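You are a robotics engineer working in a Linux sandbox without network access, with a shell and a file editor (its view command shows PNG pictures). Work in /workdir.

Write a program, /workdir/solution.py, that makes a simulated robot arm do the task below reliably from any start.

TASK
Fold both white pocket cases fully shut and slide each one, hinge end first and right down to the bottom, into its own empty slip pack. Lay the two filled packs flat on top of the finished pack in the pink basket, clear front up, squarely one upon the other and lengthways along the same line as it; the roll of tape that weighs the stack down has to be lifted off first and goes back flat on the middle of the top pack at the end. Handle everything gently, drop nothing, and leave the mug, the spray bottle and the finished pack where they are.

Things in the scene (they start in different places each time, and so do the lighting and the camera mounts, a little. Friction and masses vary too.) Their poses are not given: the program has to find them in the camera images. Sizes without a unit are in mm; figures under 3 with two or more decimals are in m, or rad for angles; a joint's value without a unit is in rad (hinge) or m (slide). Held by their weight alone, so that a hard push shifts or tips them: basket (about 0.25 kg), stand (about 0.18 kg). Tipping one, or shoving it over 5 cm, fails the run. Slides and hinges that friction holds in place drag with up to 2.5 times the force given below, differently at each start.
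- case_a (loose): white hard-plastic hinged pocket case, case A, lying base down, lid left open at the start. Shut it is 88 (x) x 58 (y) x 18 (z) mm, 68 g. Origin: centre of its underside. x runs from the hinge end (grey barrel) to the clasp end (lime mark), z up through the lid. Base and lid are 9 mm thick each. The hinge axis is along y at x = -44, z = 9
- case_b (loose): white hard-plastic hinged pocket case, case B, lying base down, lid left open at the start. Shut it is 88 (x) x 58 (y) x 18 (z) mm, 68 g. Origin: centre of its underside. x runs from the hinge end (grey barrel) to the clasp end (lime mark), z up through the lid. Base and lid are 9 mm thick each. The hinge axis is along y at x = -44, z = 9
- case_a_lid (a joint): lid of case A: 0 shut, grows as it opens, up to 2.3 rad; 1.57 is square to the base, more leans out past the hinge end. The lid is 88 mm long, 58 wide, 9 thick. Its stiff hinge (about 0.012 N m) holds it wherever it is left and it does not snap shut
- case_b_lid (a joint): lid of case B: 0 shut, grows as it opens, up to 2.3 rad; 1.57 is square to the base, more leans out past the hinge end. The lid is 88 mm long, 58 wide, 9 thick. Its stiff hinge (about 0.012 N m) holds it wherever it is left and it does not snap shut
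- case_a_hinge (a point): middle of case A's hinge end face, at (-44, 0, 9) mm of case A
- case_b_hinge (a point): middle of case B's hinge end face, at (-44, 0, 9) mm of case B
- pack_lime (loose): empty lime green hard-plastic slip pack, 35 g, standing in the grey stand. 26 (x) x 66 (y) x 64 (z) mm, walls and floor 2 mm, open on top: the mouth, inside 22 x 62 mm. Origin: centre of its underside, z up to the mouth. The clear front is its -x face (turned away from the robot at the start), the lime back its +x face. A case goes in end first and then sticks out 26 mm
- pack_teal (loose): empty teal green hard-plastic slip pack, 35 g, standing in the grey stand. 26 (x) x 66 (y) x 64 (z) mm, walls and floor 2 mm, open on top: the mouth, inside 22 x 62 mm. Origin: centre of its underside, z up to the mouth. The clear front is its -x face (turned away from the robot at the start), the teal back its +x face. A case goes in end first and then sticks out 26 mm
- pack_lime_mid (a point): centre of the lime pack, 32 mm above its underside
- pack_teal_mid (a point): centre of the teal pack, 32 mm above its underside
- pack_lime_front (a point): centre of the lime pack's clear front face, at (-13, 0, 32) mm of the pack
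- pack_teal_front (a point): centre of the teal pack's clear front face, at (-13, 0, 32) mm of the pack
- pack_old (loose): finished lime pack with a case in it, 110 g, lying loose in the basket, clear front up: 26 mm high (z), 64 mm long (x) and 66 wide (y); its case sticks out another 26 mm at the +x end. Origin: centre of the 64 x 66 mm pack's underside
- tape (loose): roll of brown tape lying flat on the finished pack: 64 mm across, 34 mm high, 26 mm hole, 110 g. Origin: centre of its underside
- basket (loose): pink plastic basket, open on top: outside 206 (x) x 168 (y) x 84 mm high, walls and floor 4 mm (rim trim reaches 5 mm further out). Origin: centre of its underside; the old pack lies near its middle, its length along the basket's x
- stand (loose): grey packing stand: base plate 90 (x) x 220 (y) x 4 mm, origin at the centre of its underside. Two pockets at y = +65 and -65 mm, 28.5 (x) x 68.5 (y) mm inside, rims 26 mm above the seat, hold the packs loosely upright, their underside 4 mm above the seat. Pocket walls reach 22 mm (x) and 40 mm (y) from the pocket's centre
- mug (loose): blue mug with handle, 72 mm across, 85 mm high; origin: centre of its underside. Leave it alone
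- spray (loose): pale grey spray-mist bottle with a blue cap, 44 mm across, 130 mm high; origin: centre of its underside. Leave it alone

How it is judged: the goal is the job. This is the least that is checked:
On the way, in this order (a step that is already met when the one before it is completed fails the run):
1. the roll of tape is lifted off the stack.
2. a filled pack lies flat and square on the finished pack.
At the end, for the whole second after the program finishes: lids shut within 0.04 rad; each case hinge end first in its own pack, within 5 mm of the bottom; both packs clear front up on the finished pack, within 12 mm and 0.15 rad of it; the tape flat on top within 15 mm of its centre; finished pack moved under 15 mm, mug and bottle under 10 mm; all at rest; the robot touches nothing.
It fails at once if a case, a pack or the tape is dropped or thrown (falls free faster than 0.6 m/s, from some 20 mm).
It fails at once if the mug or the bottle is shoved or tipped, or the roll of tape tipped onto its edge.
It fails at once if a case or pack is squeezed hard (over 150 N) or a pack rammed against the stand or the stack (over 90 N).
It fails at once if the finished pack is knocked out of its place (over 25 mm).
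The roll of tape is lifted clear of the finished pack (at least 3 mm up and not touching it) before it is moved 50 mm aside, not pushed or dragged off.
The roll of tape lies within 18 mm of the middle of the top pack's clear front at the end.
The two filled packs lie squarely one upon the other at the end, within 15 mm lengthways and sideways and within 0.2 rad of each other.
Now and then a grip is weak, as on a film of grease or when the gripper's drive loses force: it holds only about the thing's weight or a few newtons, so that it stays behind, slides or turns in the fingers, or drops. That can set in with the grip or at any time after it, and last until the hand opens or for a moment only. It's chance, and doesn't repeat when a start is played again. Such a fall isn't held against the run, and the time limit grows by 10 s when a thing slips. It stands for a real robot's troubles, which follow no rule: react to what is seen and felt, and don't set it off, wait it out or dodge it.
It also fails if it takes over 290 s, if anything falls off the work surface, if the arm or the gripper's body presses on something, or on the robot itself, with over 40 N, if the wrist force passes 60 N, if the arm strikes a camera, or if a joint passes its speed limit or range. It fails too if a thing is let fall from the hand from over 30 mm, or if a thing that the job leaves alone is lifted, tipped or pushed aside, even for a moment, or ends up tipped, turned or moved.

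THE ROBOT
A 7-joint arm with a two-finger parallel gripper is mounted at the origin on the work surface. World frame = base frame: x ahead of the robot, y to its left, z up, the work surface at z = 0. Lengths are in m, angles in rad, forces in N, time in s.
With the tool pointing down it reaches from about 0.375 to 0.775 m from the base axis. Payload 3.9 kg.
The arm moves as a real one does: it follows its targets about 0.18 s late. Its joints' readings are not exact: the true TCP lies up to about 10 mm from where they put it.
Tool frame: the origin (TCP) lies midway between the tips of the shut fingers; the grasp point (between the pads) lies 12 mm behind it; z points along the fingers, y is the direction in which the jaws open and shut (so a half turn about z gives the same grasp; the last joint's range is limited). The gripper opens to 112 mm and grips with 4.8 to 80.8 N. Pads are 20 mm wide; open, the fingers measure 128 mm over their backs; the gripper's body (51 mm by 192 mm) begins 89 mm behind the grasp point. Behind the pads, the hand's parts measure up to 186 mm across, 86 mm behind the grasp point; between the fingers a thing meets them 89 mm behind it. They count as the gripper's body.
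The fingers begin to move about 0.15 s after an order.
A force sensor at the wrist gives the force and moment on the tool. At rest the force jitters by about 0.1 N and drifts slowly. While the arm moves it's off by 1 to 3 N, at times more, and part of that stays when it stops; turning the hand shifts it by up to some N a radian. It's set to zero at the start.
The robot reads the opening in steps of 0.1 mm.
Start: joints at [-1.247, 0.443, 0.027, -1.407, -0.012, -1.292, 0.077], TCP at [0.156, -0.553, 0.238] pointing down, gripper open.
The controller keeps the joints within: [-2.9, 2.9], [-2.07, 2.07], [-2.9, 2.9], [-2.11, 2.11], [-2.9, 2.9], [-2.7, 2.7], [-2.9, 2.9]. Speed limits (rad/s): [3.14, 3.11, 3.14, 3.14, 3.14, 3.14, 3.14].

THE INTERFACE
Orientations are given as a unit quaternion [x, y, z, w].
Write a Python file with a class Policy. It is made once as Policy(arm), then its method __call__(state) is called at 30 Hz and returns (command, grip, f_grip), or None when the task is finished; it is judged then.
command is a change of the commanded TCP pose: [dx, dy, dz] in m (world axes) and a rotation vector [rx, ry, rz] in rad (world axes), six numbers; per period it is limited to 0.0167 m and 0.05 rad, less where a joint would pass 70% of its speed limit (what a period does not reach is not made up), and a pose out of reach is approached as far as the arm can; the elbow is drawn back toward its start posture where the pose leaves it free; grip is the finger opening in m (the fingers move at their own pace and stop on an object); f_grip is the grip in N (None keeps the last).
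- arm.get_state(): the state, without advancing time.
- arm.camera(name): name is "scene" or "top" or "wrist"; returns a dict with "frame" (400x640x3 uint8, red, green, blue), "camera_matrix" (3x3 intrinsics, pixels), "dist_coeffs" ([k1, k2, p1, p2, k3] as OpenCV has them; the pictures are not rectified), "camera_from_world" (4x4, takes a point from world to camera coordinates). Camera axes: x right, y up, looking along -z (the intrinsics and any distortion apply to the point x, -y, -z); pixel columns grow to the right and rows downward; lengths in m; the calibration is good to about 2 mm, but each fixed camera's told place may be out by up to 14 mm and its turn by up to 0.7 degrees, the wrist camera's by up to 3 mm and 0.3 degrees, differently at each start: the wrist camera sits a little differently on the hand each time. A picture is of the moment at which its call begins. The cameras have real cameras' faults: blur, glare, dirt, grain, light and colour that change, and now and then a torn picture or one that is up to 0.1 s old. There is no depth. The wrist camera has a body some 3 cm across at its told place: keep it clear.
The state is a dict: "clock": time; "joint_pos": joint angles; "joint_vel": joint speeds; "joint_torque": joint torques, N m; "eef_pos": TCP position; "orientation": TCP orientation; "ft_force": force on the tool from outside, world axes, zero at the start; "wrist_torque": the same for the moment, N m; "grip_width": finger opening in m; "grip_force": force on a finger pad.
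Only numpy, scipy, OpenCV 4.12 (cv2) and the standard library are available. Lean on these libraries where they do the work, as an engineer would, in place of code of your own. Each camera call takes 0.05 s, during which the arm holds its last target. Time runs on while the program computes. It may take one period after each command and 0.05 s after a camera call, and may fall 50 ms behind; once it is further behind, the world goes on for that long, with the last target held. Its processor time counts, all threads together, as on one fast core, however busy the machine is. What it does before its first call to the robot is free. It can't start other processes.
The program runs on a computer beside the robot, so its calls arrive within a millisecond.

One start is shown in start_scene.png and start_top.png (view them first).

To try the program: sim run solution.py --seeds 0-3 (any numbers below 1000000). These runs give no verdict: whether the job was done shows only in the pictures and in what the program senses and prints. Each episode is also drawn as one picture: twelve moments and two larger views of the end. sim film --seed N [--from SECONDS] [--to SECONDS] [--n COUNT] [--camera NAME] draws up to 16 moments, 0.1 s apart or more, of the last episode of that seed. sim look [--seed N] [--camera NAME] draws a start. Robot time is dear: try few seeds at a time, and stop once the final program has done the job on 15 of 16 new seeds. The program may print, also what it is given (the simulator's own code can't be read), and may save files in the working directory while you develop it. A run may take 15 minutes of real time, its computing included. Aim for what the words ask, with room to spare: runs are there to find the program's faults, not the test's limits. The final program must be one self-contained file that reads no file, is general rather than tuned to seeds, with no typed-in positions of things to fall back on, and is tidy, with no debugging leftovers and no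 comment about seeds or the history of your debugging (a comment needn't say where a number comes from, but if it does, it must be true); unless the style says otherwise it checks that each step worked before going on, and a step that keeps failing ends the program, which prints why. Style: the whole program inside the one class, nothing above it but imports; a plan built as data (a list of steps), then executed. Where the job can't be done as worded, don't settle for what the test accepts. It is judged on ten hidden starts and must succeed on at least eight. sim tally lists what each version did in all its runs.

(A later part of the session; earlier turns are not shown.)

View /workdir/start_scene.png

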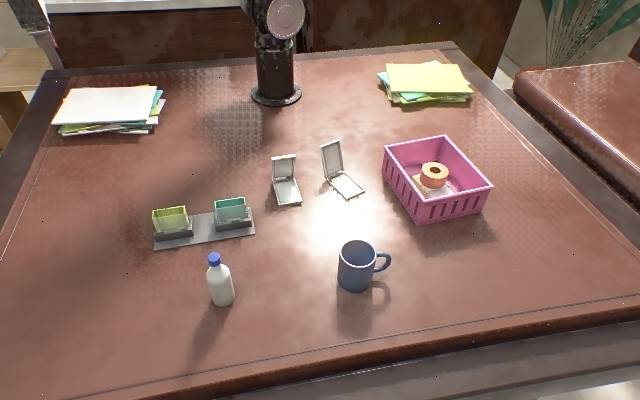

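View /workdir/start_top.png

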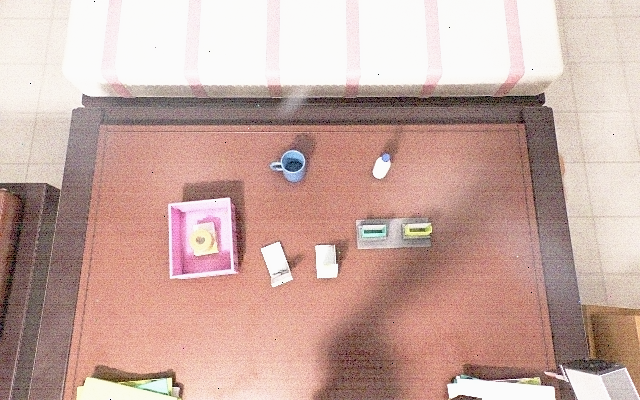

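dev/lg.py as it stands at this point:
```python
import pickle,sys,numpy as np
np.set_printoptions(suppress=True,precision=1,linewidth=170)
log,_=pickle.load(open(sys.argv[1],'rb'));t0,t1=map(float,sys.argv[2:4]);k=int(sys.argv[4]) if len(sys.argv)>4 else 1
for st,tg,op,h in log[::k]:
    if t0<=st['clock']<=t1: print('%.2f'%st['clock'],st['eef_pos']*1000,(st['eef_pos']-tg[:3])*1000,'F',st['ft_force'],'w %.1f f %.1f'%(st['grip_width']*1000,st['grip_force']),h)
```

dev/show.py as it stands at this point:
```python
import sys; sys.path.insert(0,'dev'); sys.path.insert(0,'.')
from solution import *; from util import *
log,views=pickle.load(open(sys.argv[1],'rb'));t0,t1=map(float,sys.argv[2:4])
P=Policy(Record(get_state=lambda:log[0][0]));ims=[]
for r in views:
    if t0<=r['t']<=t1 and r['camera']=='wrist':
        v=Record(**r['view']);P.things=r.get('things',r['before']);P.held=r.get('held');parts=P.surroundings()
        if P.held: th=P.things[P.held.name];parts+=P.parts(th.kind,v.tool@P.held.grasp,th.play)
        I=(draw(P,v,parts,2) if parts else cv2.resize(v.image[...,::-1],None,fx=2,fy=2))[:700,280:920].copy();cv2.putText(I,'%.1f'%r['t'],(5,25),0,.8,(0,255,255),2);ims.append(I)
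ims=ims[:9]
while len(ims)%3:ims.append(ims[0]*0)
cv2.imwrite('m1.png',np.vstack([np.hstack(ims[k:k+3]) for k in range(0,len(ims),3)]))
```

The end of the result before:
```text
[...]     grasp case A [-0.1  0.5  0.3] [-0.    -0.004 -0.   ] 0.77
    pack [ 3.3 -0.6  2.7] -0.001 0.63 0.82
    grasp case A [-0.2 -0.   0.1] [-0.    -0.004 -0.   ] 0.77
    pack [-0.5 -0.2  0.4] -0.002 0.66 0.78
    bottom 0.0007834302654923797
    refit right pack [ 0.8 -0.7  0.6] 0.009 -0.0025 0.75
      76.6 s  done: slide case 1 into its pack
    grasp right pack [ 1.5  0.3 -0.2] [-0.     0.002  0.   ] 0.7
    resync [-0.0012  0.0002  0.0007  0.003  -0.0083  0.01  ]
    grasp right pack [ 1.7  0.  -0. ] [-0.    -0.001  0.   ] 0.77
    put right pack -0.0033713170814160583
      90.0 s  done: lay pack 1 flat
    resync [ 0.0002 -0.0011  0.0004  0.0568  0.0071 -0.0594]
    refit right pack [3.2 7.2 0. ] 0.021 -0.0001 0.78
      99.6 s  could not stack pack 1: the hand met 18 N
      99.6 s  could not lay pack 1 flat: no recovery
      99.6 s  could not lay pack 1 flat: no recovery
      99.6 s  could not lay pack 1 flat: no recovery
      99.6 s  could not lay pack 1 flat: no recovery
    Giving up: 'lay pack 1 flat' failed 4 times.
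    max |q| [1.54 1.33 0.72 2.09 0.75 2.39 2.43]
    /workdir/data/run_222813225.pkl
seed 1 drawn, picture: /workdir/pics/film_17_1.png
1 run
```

```bash
cd /workdir; f=$(ls -t data/run_*|head -1); python3 dev/lg.py $f 97 99.6 3 ; python3 dev/show.py $f 55 100; python3 - <<EOF
import pickle,numpy as np
np.set_printoptions(suppress=True,precision=2,linewidth=170)
log,_=pickle.load(open('$f','rb'))
for st,tg,op,h in log[::6]:
    if 51.5<st['clock']<57 or 82<st['clock']<95: print('%.2f'%st['clock'],tg,st['joint_pos'],st['joint_vel'])
EOF
```

View /workdir/m1.png

```text
97.03 [ 408.5 -256.4   67.4] [ 0.3 -0.7  1.6] F [-0.6 -0.2  0.3] w 90.0 f 0.0 None
97.13 [ 407.7 -255.7   67. ] [-0.5 -0.   4.7] F [-0.5 -0.   0.1] w 90.0 f 0.0 None
97.23 [ 408.  -255.8   66. ] [-0.2 -0.1  9.9] F [-0.7 -0.5 -0.2] w 90.0 f 0.0 None
97.33 [ 409.3 -256.3   64.4] [ 1.1 -0.6 15.3] F [-0.8  0.   0.5] w 90.0 f 0.0 None
97.43 [ 409.6 -256.6   59. ] [ 1.4 -0.9 16.9] F [ 0.1 -0.2 -0. ] w 90.0 f 0.0 None
97.53 [ 408.8 -256.7   51.1] [ 0.6 -1.  15.9] F [-0.6  0.6  1. ] w 90.0 f 0.0 None
97.63 [ 408.1 -257.    43. ] [-0.1 -1.3 14.9] F [-0.4  0.   0.5] w 90.0 f 0.0 None
97.73 [ 407.7 -257.3   35.5] [-0.5 -1.6 14.4] F [-1.2 -0.1  0.4] w 90.0 f 0.0 None
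97.83 [ 407.7 -257.2   28.3] [-0.5 -1.5 13.3] F [-0.5  0.8 -0.5] w 90.0 f 0.0 None
97.93 [ 407.7 -257.    21.3] [-0.5 -1.3  9.8] F [-0.2  0.1 -0.4] w 90.0 f 0.0 None
98.03 [ 407.6 -256.8   15.6] [-0.6 -1.1  4.9] F [-0.6 -0.1 -0. ] w 90.0 f 0.0 None
98.13 [ 407.6 -256.7   12.2] [-0.6 -1.   1.5] F [-0.3 -0.3 -0.2] w 90.0 f 0.0 None
98.23 [ 407.8 -256.6   10.8] [-0.4 -0.9  0.2] F [-0.4 -0.3  0.3] w 90.0 f 0.0 None
98.33 [ 408.2 -256.3   10.5] [-0.  -0.6 -0.1] F [-0.5 -0.3  0.1] w 90.0 f 0.0 None
98.43 [ 408.4 -256.    10.3] [ 0.2 -0.3 -0.3] F [-0.5 -0.3  0.3] w 90.0 f 0.0 None
98.53 [ 408.4 -255.6   10.1] [ 0.2  0.1 -0.5] F [-0.4 -0.3  0.3] w 90.0 f 0.0 None
98.63 [ 408.4 -255.3    9.9] [ 0.2  0.4 -0.7] F [-0.5 -0.3  0.2] w 84.0 f 0.0 None
98.73 [ 408.3 -255.2    9.8] [ 0.1  0.5 -0.8] F [-0.5 -0.1  0.2] w 72.4 f 0.0 None
98.83 [ 408.1 -255.4    9.8] [-0.1  0.3 -0.9] F [-1.1  1.4  4. ] w 66.1 f 20.0 None
98.93 [ 408.1 -255.4    9.7] [-0.1  0.3 -1. ] F [-2.7  3.6 10.3] w 66.1 f 20.0 right pack
99.03 [ 408.1 -255.4    9.7] [-0.1  0.3 -3. ] F [-4.1  5.3 15.6] w 66.1 f 20.0 right pack
99.13 [ 408.1 -255.4    9.7] [ 1.7 -2.6 -7.4] F [-3.   5.1 15.9] w 66.1 f 20.0 right pack
99.23 [ 407.  -255.4   10.7] [ 0.6 -2.6 -6.4] F [-1.  -0.7 -0.9] w 66.1 f 20.0 right pack
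99.33 [ 405.7 -254.7   13.1] [-0.7 -1.9 -4. ] F [-0.9  0.1 -1.3] w 66.1 f 20.0 right pack
99.43 [ 405.6 -254.7   15.3] [-0.8 -1.9 -1.8] F [-0.6 -0.3 -0.7] w 66.1 f 20.0 right pack
99.53 [ 405.6 -254.8   16.8] [-0.8 -1.9 -0.3] F [-0.6 -0.2 -1.3] w 66.1 f 20.0 right pack
51.63 [ 0.41 -0.25  0.04 -1.95 -0.  ] [-0.3   0.6  -0.23 -1.88  0.2  -0.69  1.3 ] [ 0.   -0.18  0.    0.   -0.09 -0.24  0.07]
51.83 [ 0.41 -0.25  0.05 -1.95 -0.  ] [-0.3   0.56 -0.23 -1.86  0.18 -0.74  1.32] [ 0.   -0.13 -0.02  0.05 -0.06 -0.13  0.05]
52.03 [ 0.41 -0.25  0.07 -1.95 -0.  ] [-0.3   0.55 -0.23 -1.86  0.17 -0.76  1.33] [ 0.02 -0.09 -0.    0.04 -0.07 -0.15  0.06]
52.23 [ 0.41 -0.25  0.11 -1.95 -0.  ] [-0.3   0.51 -0.23 -1.84  0.15 -0.82  1.34] [ 0.03 -0.28 -0.03  0.15 -0.12 -0.4   0.1 ]
52.43 [ 0.41 -0.25  0.13 -1.95 -0.  ] [-0.29  0.45 -0.24 -1.81  0.13 -0.9   1.36] [-0.   -0.23 -0.    0.14 -0.1  -0.33  0.09]
52.63 [ 0.41 -0.25  0.13 -1.94 -0.  ] [-0.29  0.43 -0.23 -1.79  0.11 -0.93  1.38] [ 0.   -0.04  0.04  0.01 -0.04 -0.06  0.04]
52.83 [ 0.41 -0.25  0.13 -1.83 -0.  ] [-0.3   0.42 -0.22 -1.79  0.11 -0.94  1.37] [-0.1  -0.03  0.12 -0.   -0.06  0.   -0.23]
53.03 [ 0.41 -0.25  0.13 -1.58 -0.  ] [-0.33  0.41 -0.18 -1.8   0.09 -0.94  1.26] [-0.2  -0.06  0.25 -0.05 -0.13  0.   -0.85]
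53.23 [ 0.41 -0.26  0.13 -1.32 -0.  ] [-0.38  0.4  -0.13 -1.81  0.06 -0.94  1.05] [-0.24 -0.07  0.29 -0.06 -0.15 -0.   -1.14]
53.43 [ 0.41 -0.26  0.13 -1.06 -0.  ] [-0.43  0.39 -0.07 -1.82  0.03 -0.94  0.82] [-0.23 -0.06  0.27 -0.06 -0.13  0.02 -1.2 ]
53.63 [ 0.41 -0.26  0.13 -0.8  -0.  ] [-0.47  0.38 -0.02 -1.83  0.01 -0.94  0.58] [-0.22 -0.05  0.25 -0.05 -0.11  0.01 -1.21]
53.83 [ 0.41 -0.26  0.13 -0.54 -0.  ] [-0.51  0.37  0.03 -1.84 -0.01 -0.93  0.33] [-0.2  -0.04  0.23 -0.04 -0.1   0.   -1.23]
54.03 [ 0.4  -0.26  0.13 -0.29 -0.02] [-0.55  0.36  0.07 -1.85 -0.03 -0.93  0.08] [-0.19 -0.04  0.21 -0.06 -0.08  0.03 -1.23]
54.23 [ 0.4  -0.27  0.13 -0.07 -0.13] [-0.59  0.34  0.11 -1.88 -0.04 -0.9  -0.17] [-0.24 -0.18  0.16 -0.28  0.    0.38 -1.35]
54.43 [ 0.4  -0.27  0.13  0.14 -0.29] [-0.67  0.29  0.14 -1.95  0.03 -0.79 -0.49] [-0.58 -0.3   0.22 -0.44  0.71  0.63 -1.9 ]
54.63 [ 0.4  -0.27  0.13  0.34 -0.45] [-0.81  0.25  0.2  -2.02  0.22 -0.7  -0.9 ] [-0.83 -0.1   0.32 -0.21  1.07  0.21 -2.15]
54.83 [ 0.4  -0.27  0.13  0.54 -0.61] [-0.99  0.25  0.27 -2.04  0.44 -0.7  -1.34] [-0.95  0.12  0.35 -0.    1.03 -0.31 -2.19]
55.03 [ 0.4  -0.27  0.13  0.75 -0.78] [-1.17  0.31  0.33 -2.01  0.6  -0.82 -1.75] [-0.8   0.52  0.25  0.35  0.54 -0.79 -1.77]
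55.23 [ 0.4  -0.27  0.13  0.95 -0.94] [-1.3   0.44  0.38 -1.91  0.65 -1.   -2.03] [-0.48  0.75  0.24  0.62 -0.   -0.99 -1.02]
55.43 [ 0.4  -0.28  0.13  1.13 -1.08] [-1.37  0.61  0.43 -1.76  0.61 -1.21 -2.17] [-0.19  0.84  0.27  0.82 -0.31 -1.05 -0.45]
55.63 [ 0.4  -0.28  0.13  1.19 -1.13] [-1.38  0.75  0.48 -1.61  0.55 -1.39 -2.23] [ 0.    0.56  0.17  0.59 -0.23 -0.69 -0.13]
55.83 [ 0.4  -0.28  0.13  1.19 -1.13] [-1.38  0.82  0.49 -1.54  0.53 -1.48 -2.24] [ 0.01  0.12 -0.    0.14 -0.03 -0.18 -0.04]
56.03 [ 0.4  -0.28  0.1   1.19 -1.13] [-1.37  0.83  0.49 -1.53  0.53 -1.49 -2.25] [ 0.06  0.1  -0.04  0.02 -0.    0.   -0.08]
56.23 [ 0.4  -0.28  0.07  1.19 -1.13] [-1.36  0.87  0.48 -1.53  0.52 -1.47 -2.27] [ 0.05  0.25 -0.08  0.02 -0.05  0.17 -0.14]
56.43 [ 0.4  -0.28  0.05  1.19 -1.13] [-1.35  0.92  0.46 -1.52  0.51 -1.44 -2.3 ] [ 0.04  0.25 -0.07  0.03 -0.06  0.16 -0.13]
56.63 [ 0.4  -0.28  0.05  1.19 -1.13] [-1.35  0.96  0.45 -1.52  0.5  -1.41 -2.32] [ 0.03  0.11 -0.04  0.02 -0.01  0.06 -0.06]
56.83 [ 0.4  -0.28  0.05  1.19 -1.13] [-1.34  0.97  0.44 -1.51  0.5  -1.41 -2.33] [ 0.02  0.   -0.03  0.02 -0.    0.   -0.02]
82.13 [ 0.47 -0.29  0.09 -0.62  0.3 ] [-0.83  0.77  0.51 -1.33 -0.2  -1.48  0.46] [ 0.18 -0.27 -0.1  -0.46 -0.22  0.43 -0.62]
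82.33 [ 0.46 -0.29  0.09 -0.47  0.18] [-0.8   0.69  0.48 -1.46 -0.23 -1.35  0.34] [ 0.12 -0.48 -0.14 -0.72 -0.13  0.8  -0.6 ]
82.53 [ 0.46 -0.28  0.09 -0.31  0.06] [-0.79  0.6   0.46 -1.61 -0.25 -1.17  0.21] [ 0.04 -0.48 -0.12 -0.75 -0.05  0.91 -0.67]
82.73 [ 0.45 -0.28  0.09 -0.16 -0.07] [-0.79  0.51  0.43 -1.75 -0.25 -0.99  0.06] [-0.03 -0.43 -0.07 -0.7   0.02  0.93 -0.83]
82.93 [ 0.45 -0.28  0.09 -0.01 -0.19] [-0.82  0.43  0.43 -1.89 -0.21 -0.81 -0.13] [-0.27 -0.35  0.   -0.61  0.32  0.86 -1.12]
83.13 [ 0.44 -0.28  0.09  0.15 -0.31] [-0.9   0.37  0.45 -1.99 -0.11 -0.65 -0.4 ] [-0.54 -0.24  0.22 -0.46  0.72  0.67 -1.6 ]
83.33 [ 0.44 -0.27  0.09  0.3  -0.43] [-1.03  0.34  0.51 -2.06  0.08 -0.55 -0.78] [-0.72 -0.07  0.31 -0.23  1.13  0.29 -2.07]
83.53 [ 0.43 -0.27  0.09  0.45 -0.55] [-1.18  0.34  0.57 -2.09  0.31 -0.54 -1.2 ] [-0.79  0.08  0.34 -0.03  1.1  -0.04 -2.11]
83.73 [ 0.43 -0.27  0.09  0.6  -0.67] [-1.34  0.38  0.64 -2.09  0.48 -0.59 -1.58] [-0.75  0.35  0.34  0.1   0.58 -0.46 -1.62]
83.93 [ 0.42 -0.26  0.09  0.76 -0.79] [-1.46  0.47  0.69 -2.04  0.55 -0.71 -1.85] [-0.45  0.51  0.16  0.32  0.11 -0.67 -1.07]
84.13 [ 0.42 -0.26  0.09  0.91 -0.91] [-1.52  0.58  0.71 -1.96  0.55 -0.86 -2.02] [-0.2   0.59  0.05  0.49 -0.17 -0.8  -0.65]
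84.33 [ 0.41 -0.26  0.09  1.06 -1.03] [-1.54  0.7   0.72 -1.85  0.5  -1.03 -2.12] [-0.01  0.63  0.02  0.62 -0.28 -0.89 -0.38]
84.53 [ 0.41 -0.26  0.09  1.17 -1.12] [-1.54  0.83  0.72 -1.72  0.44 -1.21 -2.18] [ 0.1   0.59  0.01  0.64 -0.25 -0.86 -0.2 ]
84.73 [ 0.41 -0.26  0.09  1.19 -1.14] [-1.51  0.92  0.72 -1.62  0.41 -1.34 -2.21] [ 0.13  0.26 -0.    0.32 -0.06 -0.42 -0.11]
84.93 [ 0.41 -0.26  0.08  1.19 -1.14] [-1.49  0.94  0.7  -1.59  0.41 -1.39 -2.23] [ 0.1   0.04 -0.13  0.07  0.   -0.1  -0.09]
85.13 [ 0.41 -0.26  0.06  1.19 -1.14] [-1.47  0.95  0.68 -1.58  0.42 -1.39 -2.25] [ 0.1   0.13 -0.15  0.04  0.02  0.   -0.13]
85.33 [ 0.41 -0.26  0.04  1.19 -1.14] [-1.45  0.99  0.65 -1.56  0.42 -1.38 -2.28] [ 0.1   0.19 -0.15  0.07  0.    0.09 -0.14]
85.53 [ 0.41 -0.26  0.03  1.19 -1.14] [-1.43  1.02  0.62 -1.55  0.42 -1.37 -2.3 ] [ 0.08  0.11 -0.12  0.05  0.    0.04 -0.1 ]
85.73 [ 0.41 -0.26  0.03  1.19 -1.14] [-1.42  1.03  0.6  -1.54  0.42 -1.37 -2.32] [ 0.06 -0.   -0.09  0.03  0.06 -0.   -0.06]
85.93 [ 0.41 -0.26  0.03  1.19 -1.14] [-1.41  1.03  0.58 -1.54  0.43 -1.37 -2.33] [ 0.05 -0.   -0.08  0.02  0.05 -0.03 -0.05]
86.13 [ 0.41 -0.26  0.03  1.19 -1.14] [-1.4   1.03  0.57 -1.54  0.44 -1.38 -2.34] [ 0.03 -0.   -0.06  0.04  0.01 -0.08 -0.09]
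86.33 [ 0.41 -0.26  0.03  1.19 -1.14] [-1.39  1.03  0.55 -1.53  0.45 -1.39 -2.35] [ 0.04  0.   -0.07  0.02  0.04 -0.03 -0.05]
86.53 [ 0.41 -0.26  0.03  1.19 -1.14] [-1.39  1.03  0.54 -1.53  0.46 -1.39 -2.36] [ 0.05  0.   -0.06  0.02  0.04 -0.02 -0.03]
86.88 [ 0.41 -0.26  0.03  1.19 -1.14] [-1.38  1.03  0.53 -1.52  0.47 -1.4  -2.37] [ 0.02  0.01 -0.03  0.01  0.02 -0.01 -0.02]
87.08 [ 0.41 -0.26  0.03  1.19 -1.14] [-1.37  1.04  0.52 -1.52  0.47 -1.4  -2.38] [ 0.04  0.05 -0.06  0.03  0.01 -0.   -0.04]
87.28 [ 0.41 -0.26  0.02  1.19 -1.14] [-1.36  1.04  0.51 -1.51  0.47 -1.4  -2.38] [ 0.03  0.03 -0.05  0.03  0.02  0.   -0.04]
87.48 [ 0.41 -0.26  0.02  1.19 -1.14] [-1.36  1.05  0.5  -1.51  0.48 -1.4  -2.39] [ 0.03  0.02 -0.04  0.02  0.02 -0.   -0.03]
87.68 [ 0.41 -0.26  0.02  1.19 -1.14] [-1.35  1.05  0.49 -1.5   0.48 -1.4  -2.4 ] [ 0.03  0.01 -0.04  0.02  0.02  0.   -0.03]
87.88 [ 0.41 -0.26  0.02  1.19 -1.14] [-1.35  1.05  0.48 -1.5   0.48 -1.4  -2.4 ] [ 0.02  0.01 -0.04  0.01  0.02  0.   -0.03]
88.08 [ 0.41 -0.26  0.02  1.19 -1.14] [-1.34  1.06  0.48 -1.5   0.49 -1.4  -2.41] [ 0.02  0.01 -0.03  0.01  0.02 -0.01 -0.02]
88.28 [ 0.41 -0.26  0.02  1.19 -1.14] [-1.34  1.06  0.47 -1.5   0.49 -1.4  -2.41] [ 0.02  0.01 -0.03  0.01  0.02 -0.   -0.02]
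88.48 [ 0.41 -0.26  0.02  1.19 -1.14] [-1.33  1.06  0.46 -1.49  0.49 -1.4  -2.42] [ 0.02  0.01 -0.03  0.01  0.01 -0.   -0.02]
88.68 [ 0.41 -0.26  0.01  1.19 -1.14] [-1.33  1.06  0.46 -1.49  0.5  -1.4  -2.42] [ 0.02  0.01 -0.03  0.01  0.01 -0.   -0.02]
88.88 [ 0.41 -0.26  0.02  1.19 -1.14] [-1.33  1.06  0.45 -1.49  0.5  -1.4  -2.42] [ 0.01  0.01 -0.02  0.01  0.02 -0.02 -0.02]
89.08 [ 0.41 -0.26  0.02  1.19 -1.14] [-1.32  1.06  0.45 -1.49  0.5  -1.41 -2.42] [ 0.01 -0.   -0.02  0.    0.01 -0.01  0.  ]
89.28 [ 0.41 -0.26  0.02  1.19 -1.14] [-1.32  1.06  0.45 -1.49  0.51 -1.41 -2.42] [ 0.01 -0.02 -0.02  0.    0.01 -0.01 -0.01]
89.48 [ 0.41 -0.26  0.02  1.19 -1.14] [-1.32  1.06  0.44 -1.49  0.51 -1.41 -2.43] [ 0.01 -0.01 -0.02  0.02  0.01 -0.01 -0.01]
89.68 [ 0.41 -0.26  0.03  1.19 -1.14] [-1.32  1.06  0.44 -1.49  0.51 -1.41 -2.43] [ 0.01 -0.01 -0.02  0.    0.01 -0.01 -0.  ]
89.88 [ 0.41 -0.26  0.05  1.19 -1.14] [-1.32  1.03  0.44 -1.49  0.52 -1.43 -2.42] [-0.   -0.26 -0.   -0.07  0.09 -0.13  0.08]
90.08 [ 0.41 -0.26  0.06  1.19 -1.14] [-1.32  1.    0.44 -1.5   0.53 -1.44 -2.41] [ 0.   -0.06 -0.   -0.03  0.03 -0.03  0.02]
90.28 [ 0.41 -0.26  0.09  1.19 -1.14] [-1.32  0.98  0.44 -1.51  0.54 -1.45 -2.4 ] [-0.   -0.15 -0.   -0.04  0.07 -0.11  0.07]
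90.48 [ 0.41 -0.26  0.13  1.19 -1.14] [-1.32  0.93  0.44 -1.52  0.56 -1.49 -2.38] [ 0.   -0.34  0.   -0.03  0.11 -0.22  0.15]
90.68 [ 0.41 -0.26  0.15  1.19 -1.14] [-1.32  0.86  0.44 -1.52  0.58 -1.53 -2.35] [-0.   -0.27 -0.   -0.    0.1  -0.19  0.13]
90.88 [ 0.41 -0.26  0.15  1.19 -1.14] [-1.32  0.83  0.44 -1.52  0.59 -1.56 -2.34] [-0.01 -0.05 -0.   -0.    0.03 -0.05  0.03]
91.08 [ 0.41 -0.26  0.15  1.12 -1.08] [-1.32  0.83  0.44 -1.52  0.6  -1.56 -2.33] [-0.   -0.1  -0.   -0.11  0.07  0.07  0.  ]
91.28 [ 0.41 -0.26  0.15  0.94 -0.93] [-1.32  0.76  0.4  -1.59  0.63 -1.48 -2.33] [ 0.   -0.57 -0.28 -0.6   0.28  0.69  0.07]
91.48 [ 0.41 -0.25  0.15  0.74 -0.77] [-1.3   0.62  0.33 -1.74  0.7  -1.3  -2.29] [ 0.24 -0.82 -0.39 -0.77  0.33  0.96  0.38]
91.68 [ 0.41 -0.25  0.15  0.53 -0.61] [-1.22  0.46  0.26 -1.88  0.75 -1.11 -2.16] [ 0.55 -0.76 -0.38 -0.6   0.08  0.98  0.92]
91.88 [ 0.41 -0.25  0.15  0.33 -0.45] [-1.08  0.32  0.19 -1.97  0.72 -0.92 -1.9 ] [ 0.87 -0.56 -0.35 -0.34 -0.48  0.87  1.71]
92.08 [ 0.41 -0.25  0.15  0.13 -0.28] [-0.89  0.24  0.12 -2.01  0.57 -0.78 -1.5 ] [ 0.91 -0.23 -0.28 -0.07 -0.97  0.45  2.12]
92.28 [ 0.41 -0.25  0.15 -0.07 -0.12] [-0.72  0.22  0.07 -2.01  0.36 -0.74 -1.07] [ 0.83 -0.   -0.28  0.16 -1.07  0.    2.18]
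92.48 [ 0.41 -0.25  0.15 -0.3  -0.02] [-0.57  0.25  0.01 -1.95  0.17 -0.81 -0.65] [ 0.63  0.27 -0.27  0.41 -0.68 -0.5   1.87]
92.68 [ 0.41 -0.25  0.15 -0.55  0.  ] [-0.47  0.3  -0.04 -1.88  0.09 -0.89 -0.33] [ 0.34  0.17 -0.25  0.21 -0.15 -0.24  1.42]
92.88 [ 0.41 -0.25  0.15 -0.81  0.  ] [-0.41  0.32 -0.09 -1.86  0.08 -0.91 -0.05] [ 0.29  0.05 -0.27  0.04  0.   -0.    1.32]
93.08 [ 0.41 -0.25  0.15 -1.07  0.  ] [-0.36  0.33 -0.14 -1.85  0.08 -0.91  0.21] [ 0.28  0.05 -0.27  0.03  0.    0.    1.32]
93.28 [ 0.41 -0.24  0.15 -1.33  0.  ] [-0.3   0.34 -0.2  -1.85  0.08 -0.91  0.47] [ 0.27  0.06 -0.26  0.04  0.03  0.    1.32]
93.48 [ 0.41 -0.24  0.15 -1.59  0.  ] [-0.25  0.35 -0.25 -1.84  0.09 -0.91  0.74] [ 0.26  0.08 -0.25  0.06  0.04  0.    1.31]
93.68 [ 0.41 -0.24  0.15 -1.83  0.  ] [-0.2   0.37 -0.29 -1.82  0.1  -0.91  1.  ] [ 0.23  0.09 -0.23  0.07  0.05 -0.05  1.27]
93.88 [ 0.41 -0.24  0.15 -1.94  0.  ] [-0.16  0.39 -0.33 -1.81  0.11 -0.93  1.22] [ 0.13  0.07 -0.13  0.06  0.03 -0.05  0.89]
94.08 [ 0.41 -0.24  0.15 -1.95  0.  ] [-0.15  0.39 -0.34 -1.8   0.11 -0.93  1.34] [-0.   -0.   -0.    0.   -0.   -0.01  0.28]
94.28 [ 0.41 -0.24  0.13 -1.95  0.  ] [-0.15  0.4  -0.34 -1.8   0.1  -0.93  1.37] [-0.03  0.06  0.09 -0.   -0.04  0.    0.06]
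94.48 [ 0.41 -0.24  0.1  -1.95  0.  ] [-0.17  0.42 -0.31 -1.82  0.1  -0.89  1.37] [-0.1   0.17  0.11 -0.18 -0.    0.32  0.  ]
94.68 [ 0.41 -0.24  0.07 -1.95  0.  ] [-0.19  0.46 -0.29 -1.85  0.1  -0.82  1.37] [-0.09  0.2   0.1  -0.16  0.05  0.36 -0.03]
94.88 [ 0.41 -0.24  0.07 -1.95  0.  ] [-0.2   0.49 -0.28 -1.88  0.11 -0.76  1.36] [-0.06  0.12  0.07 -0.09  0.04  0.2  -0.02]
```

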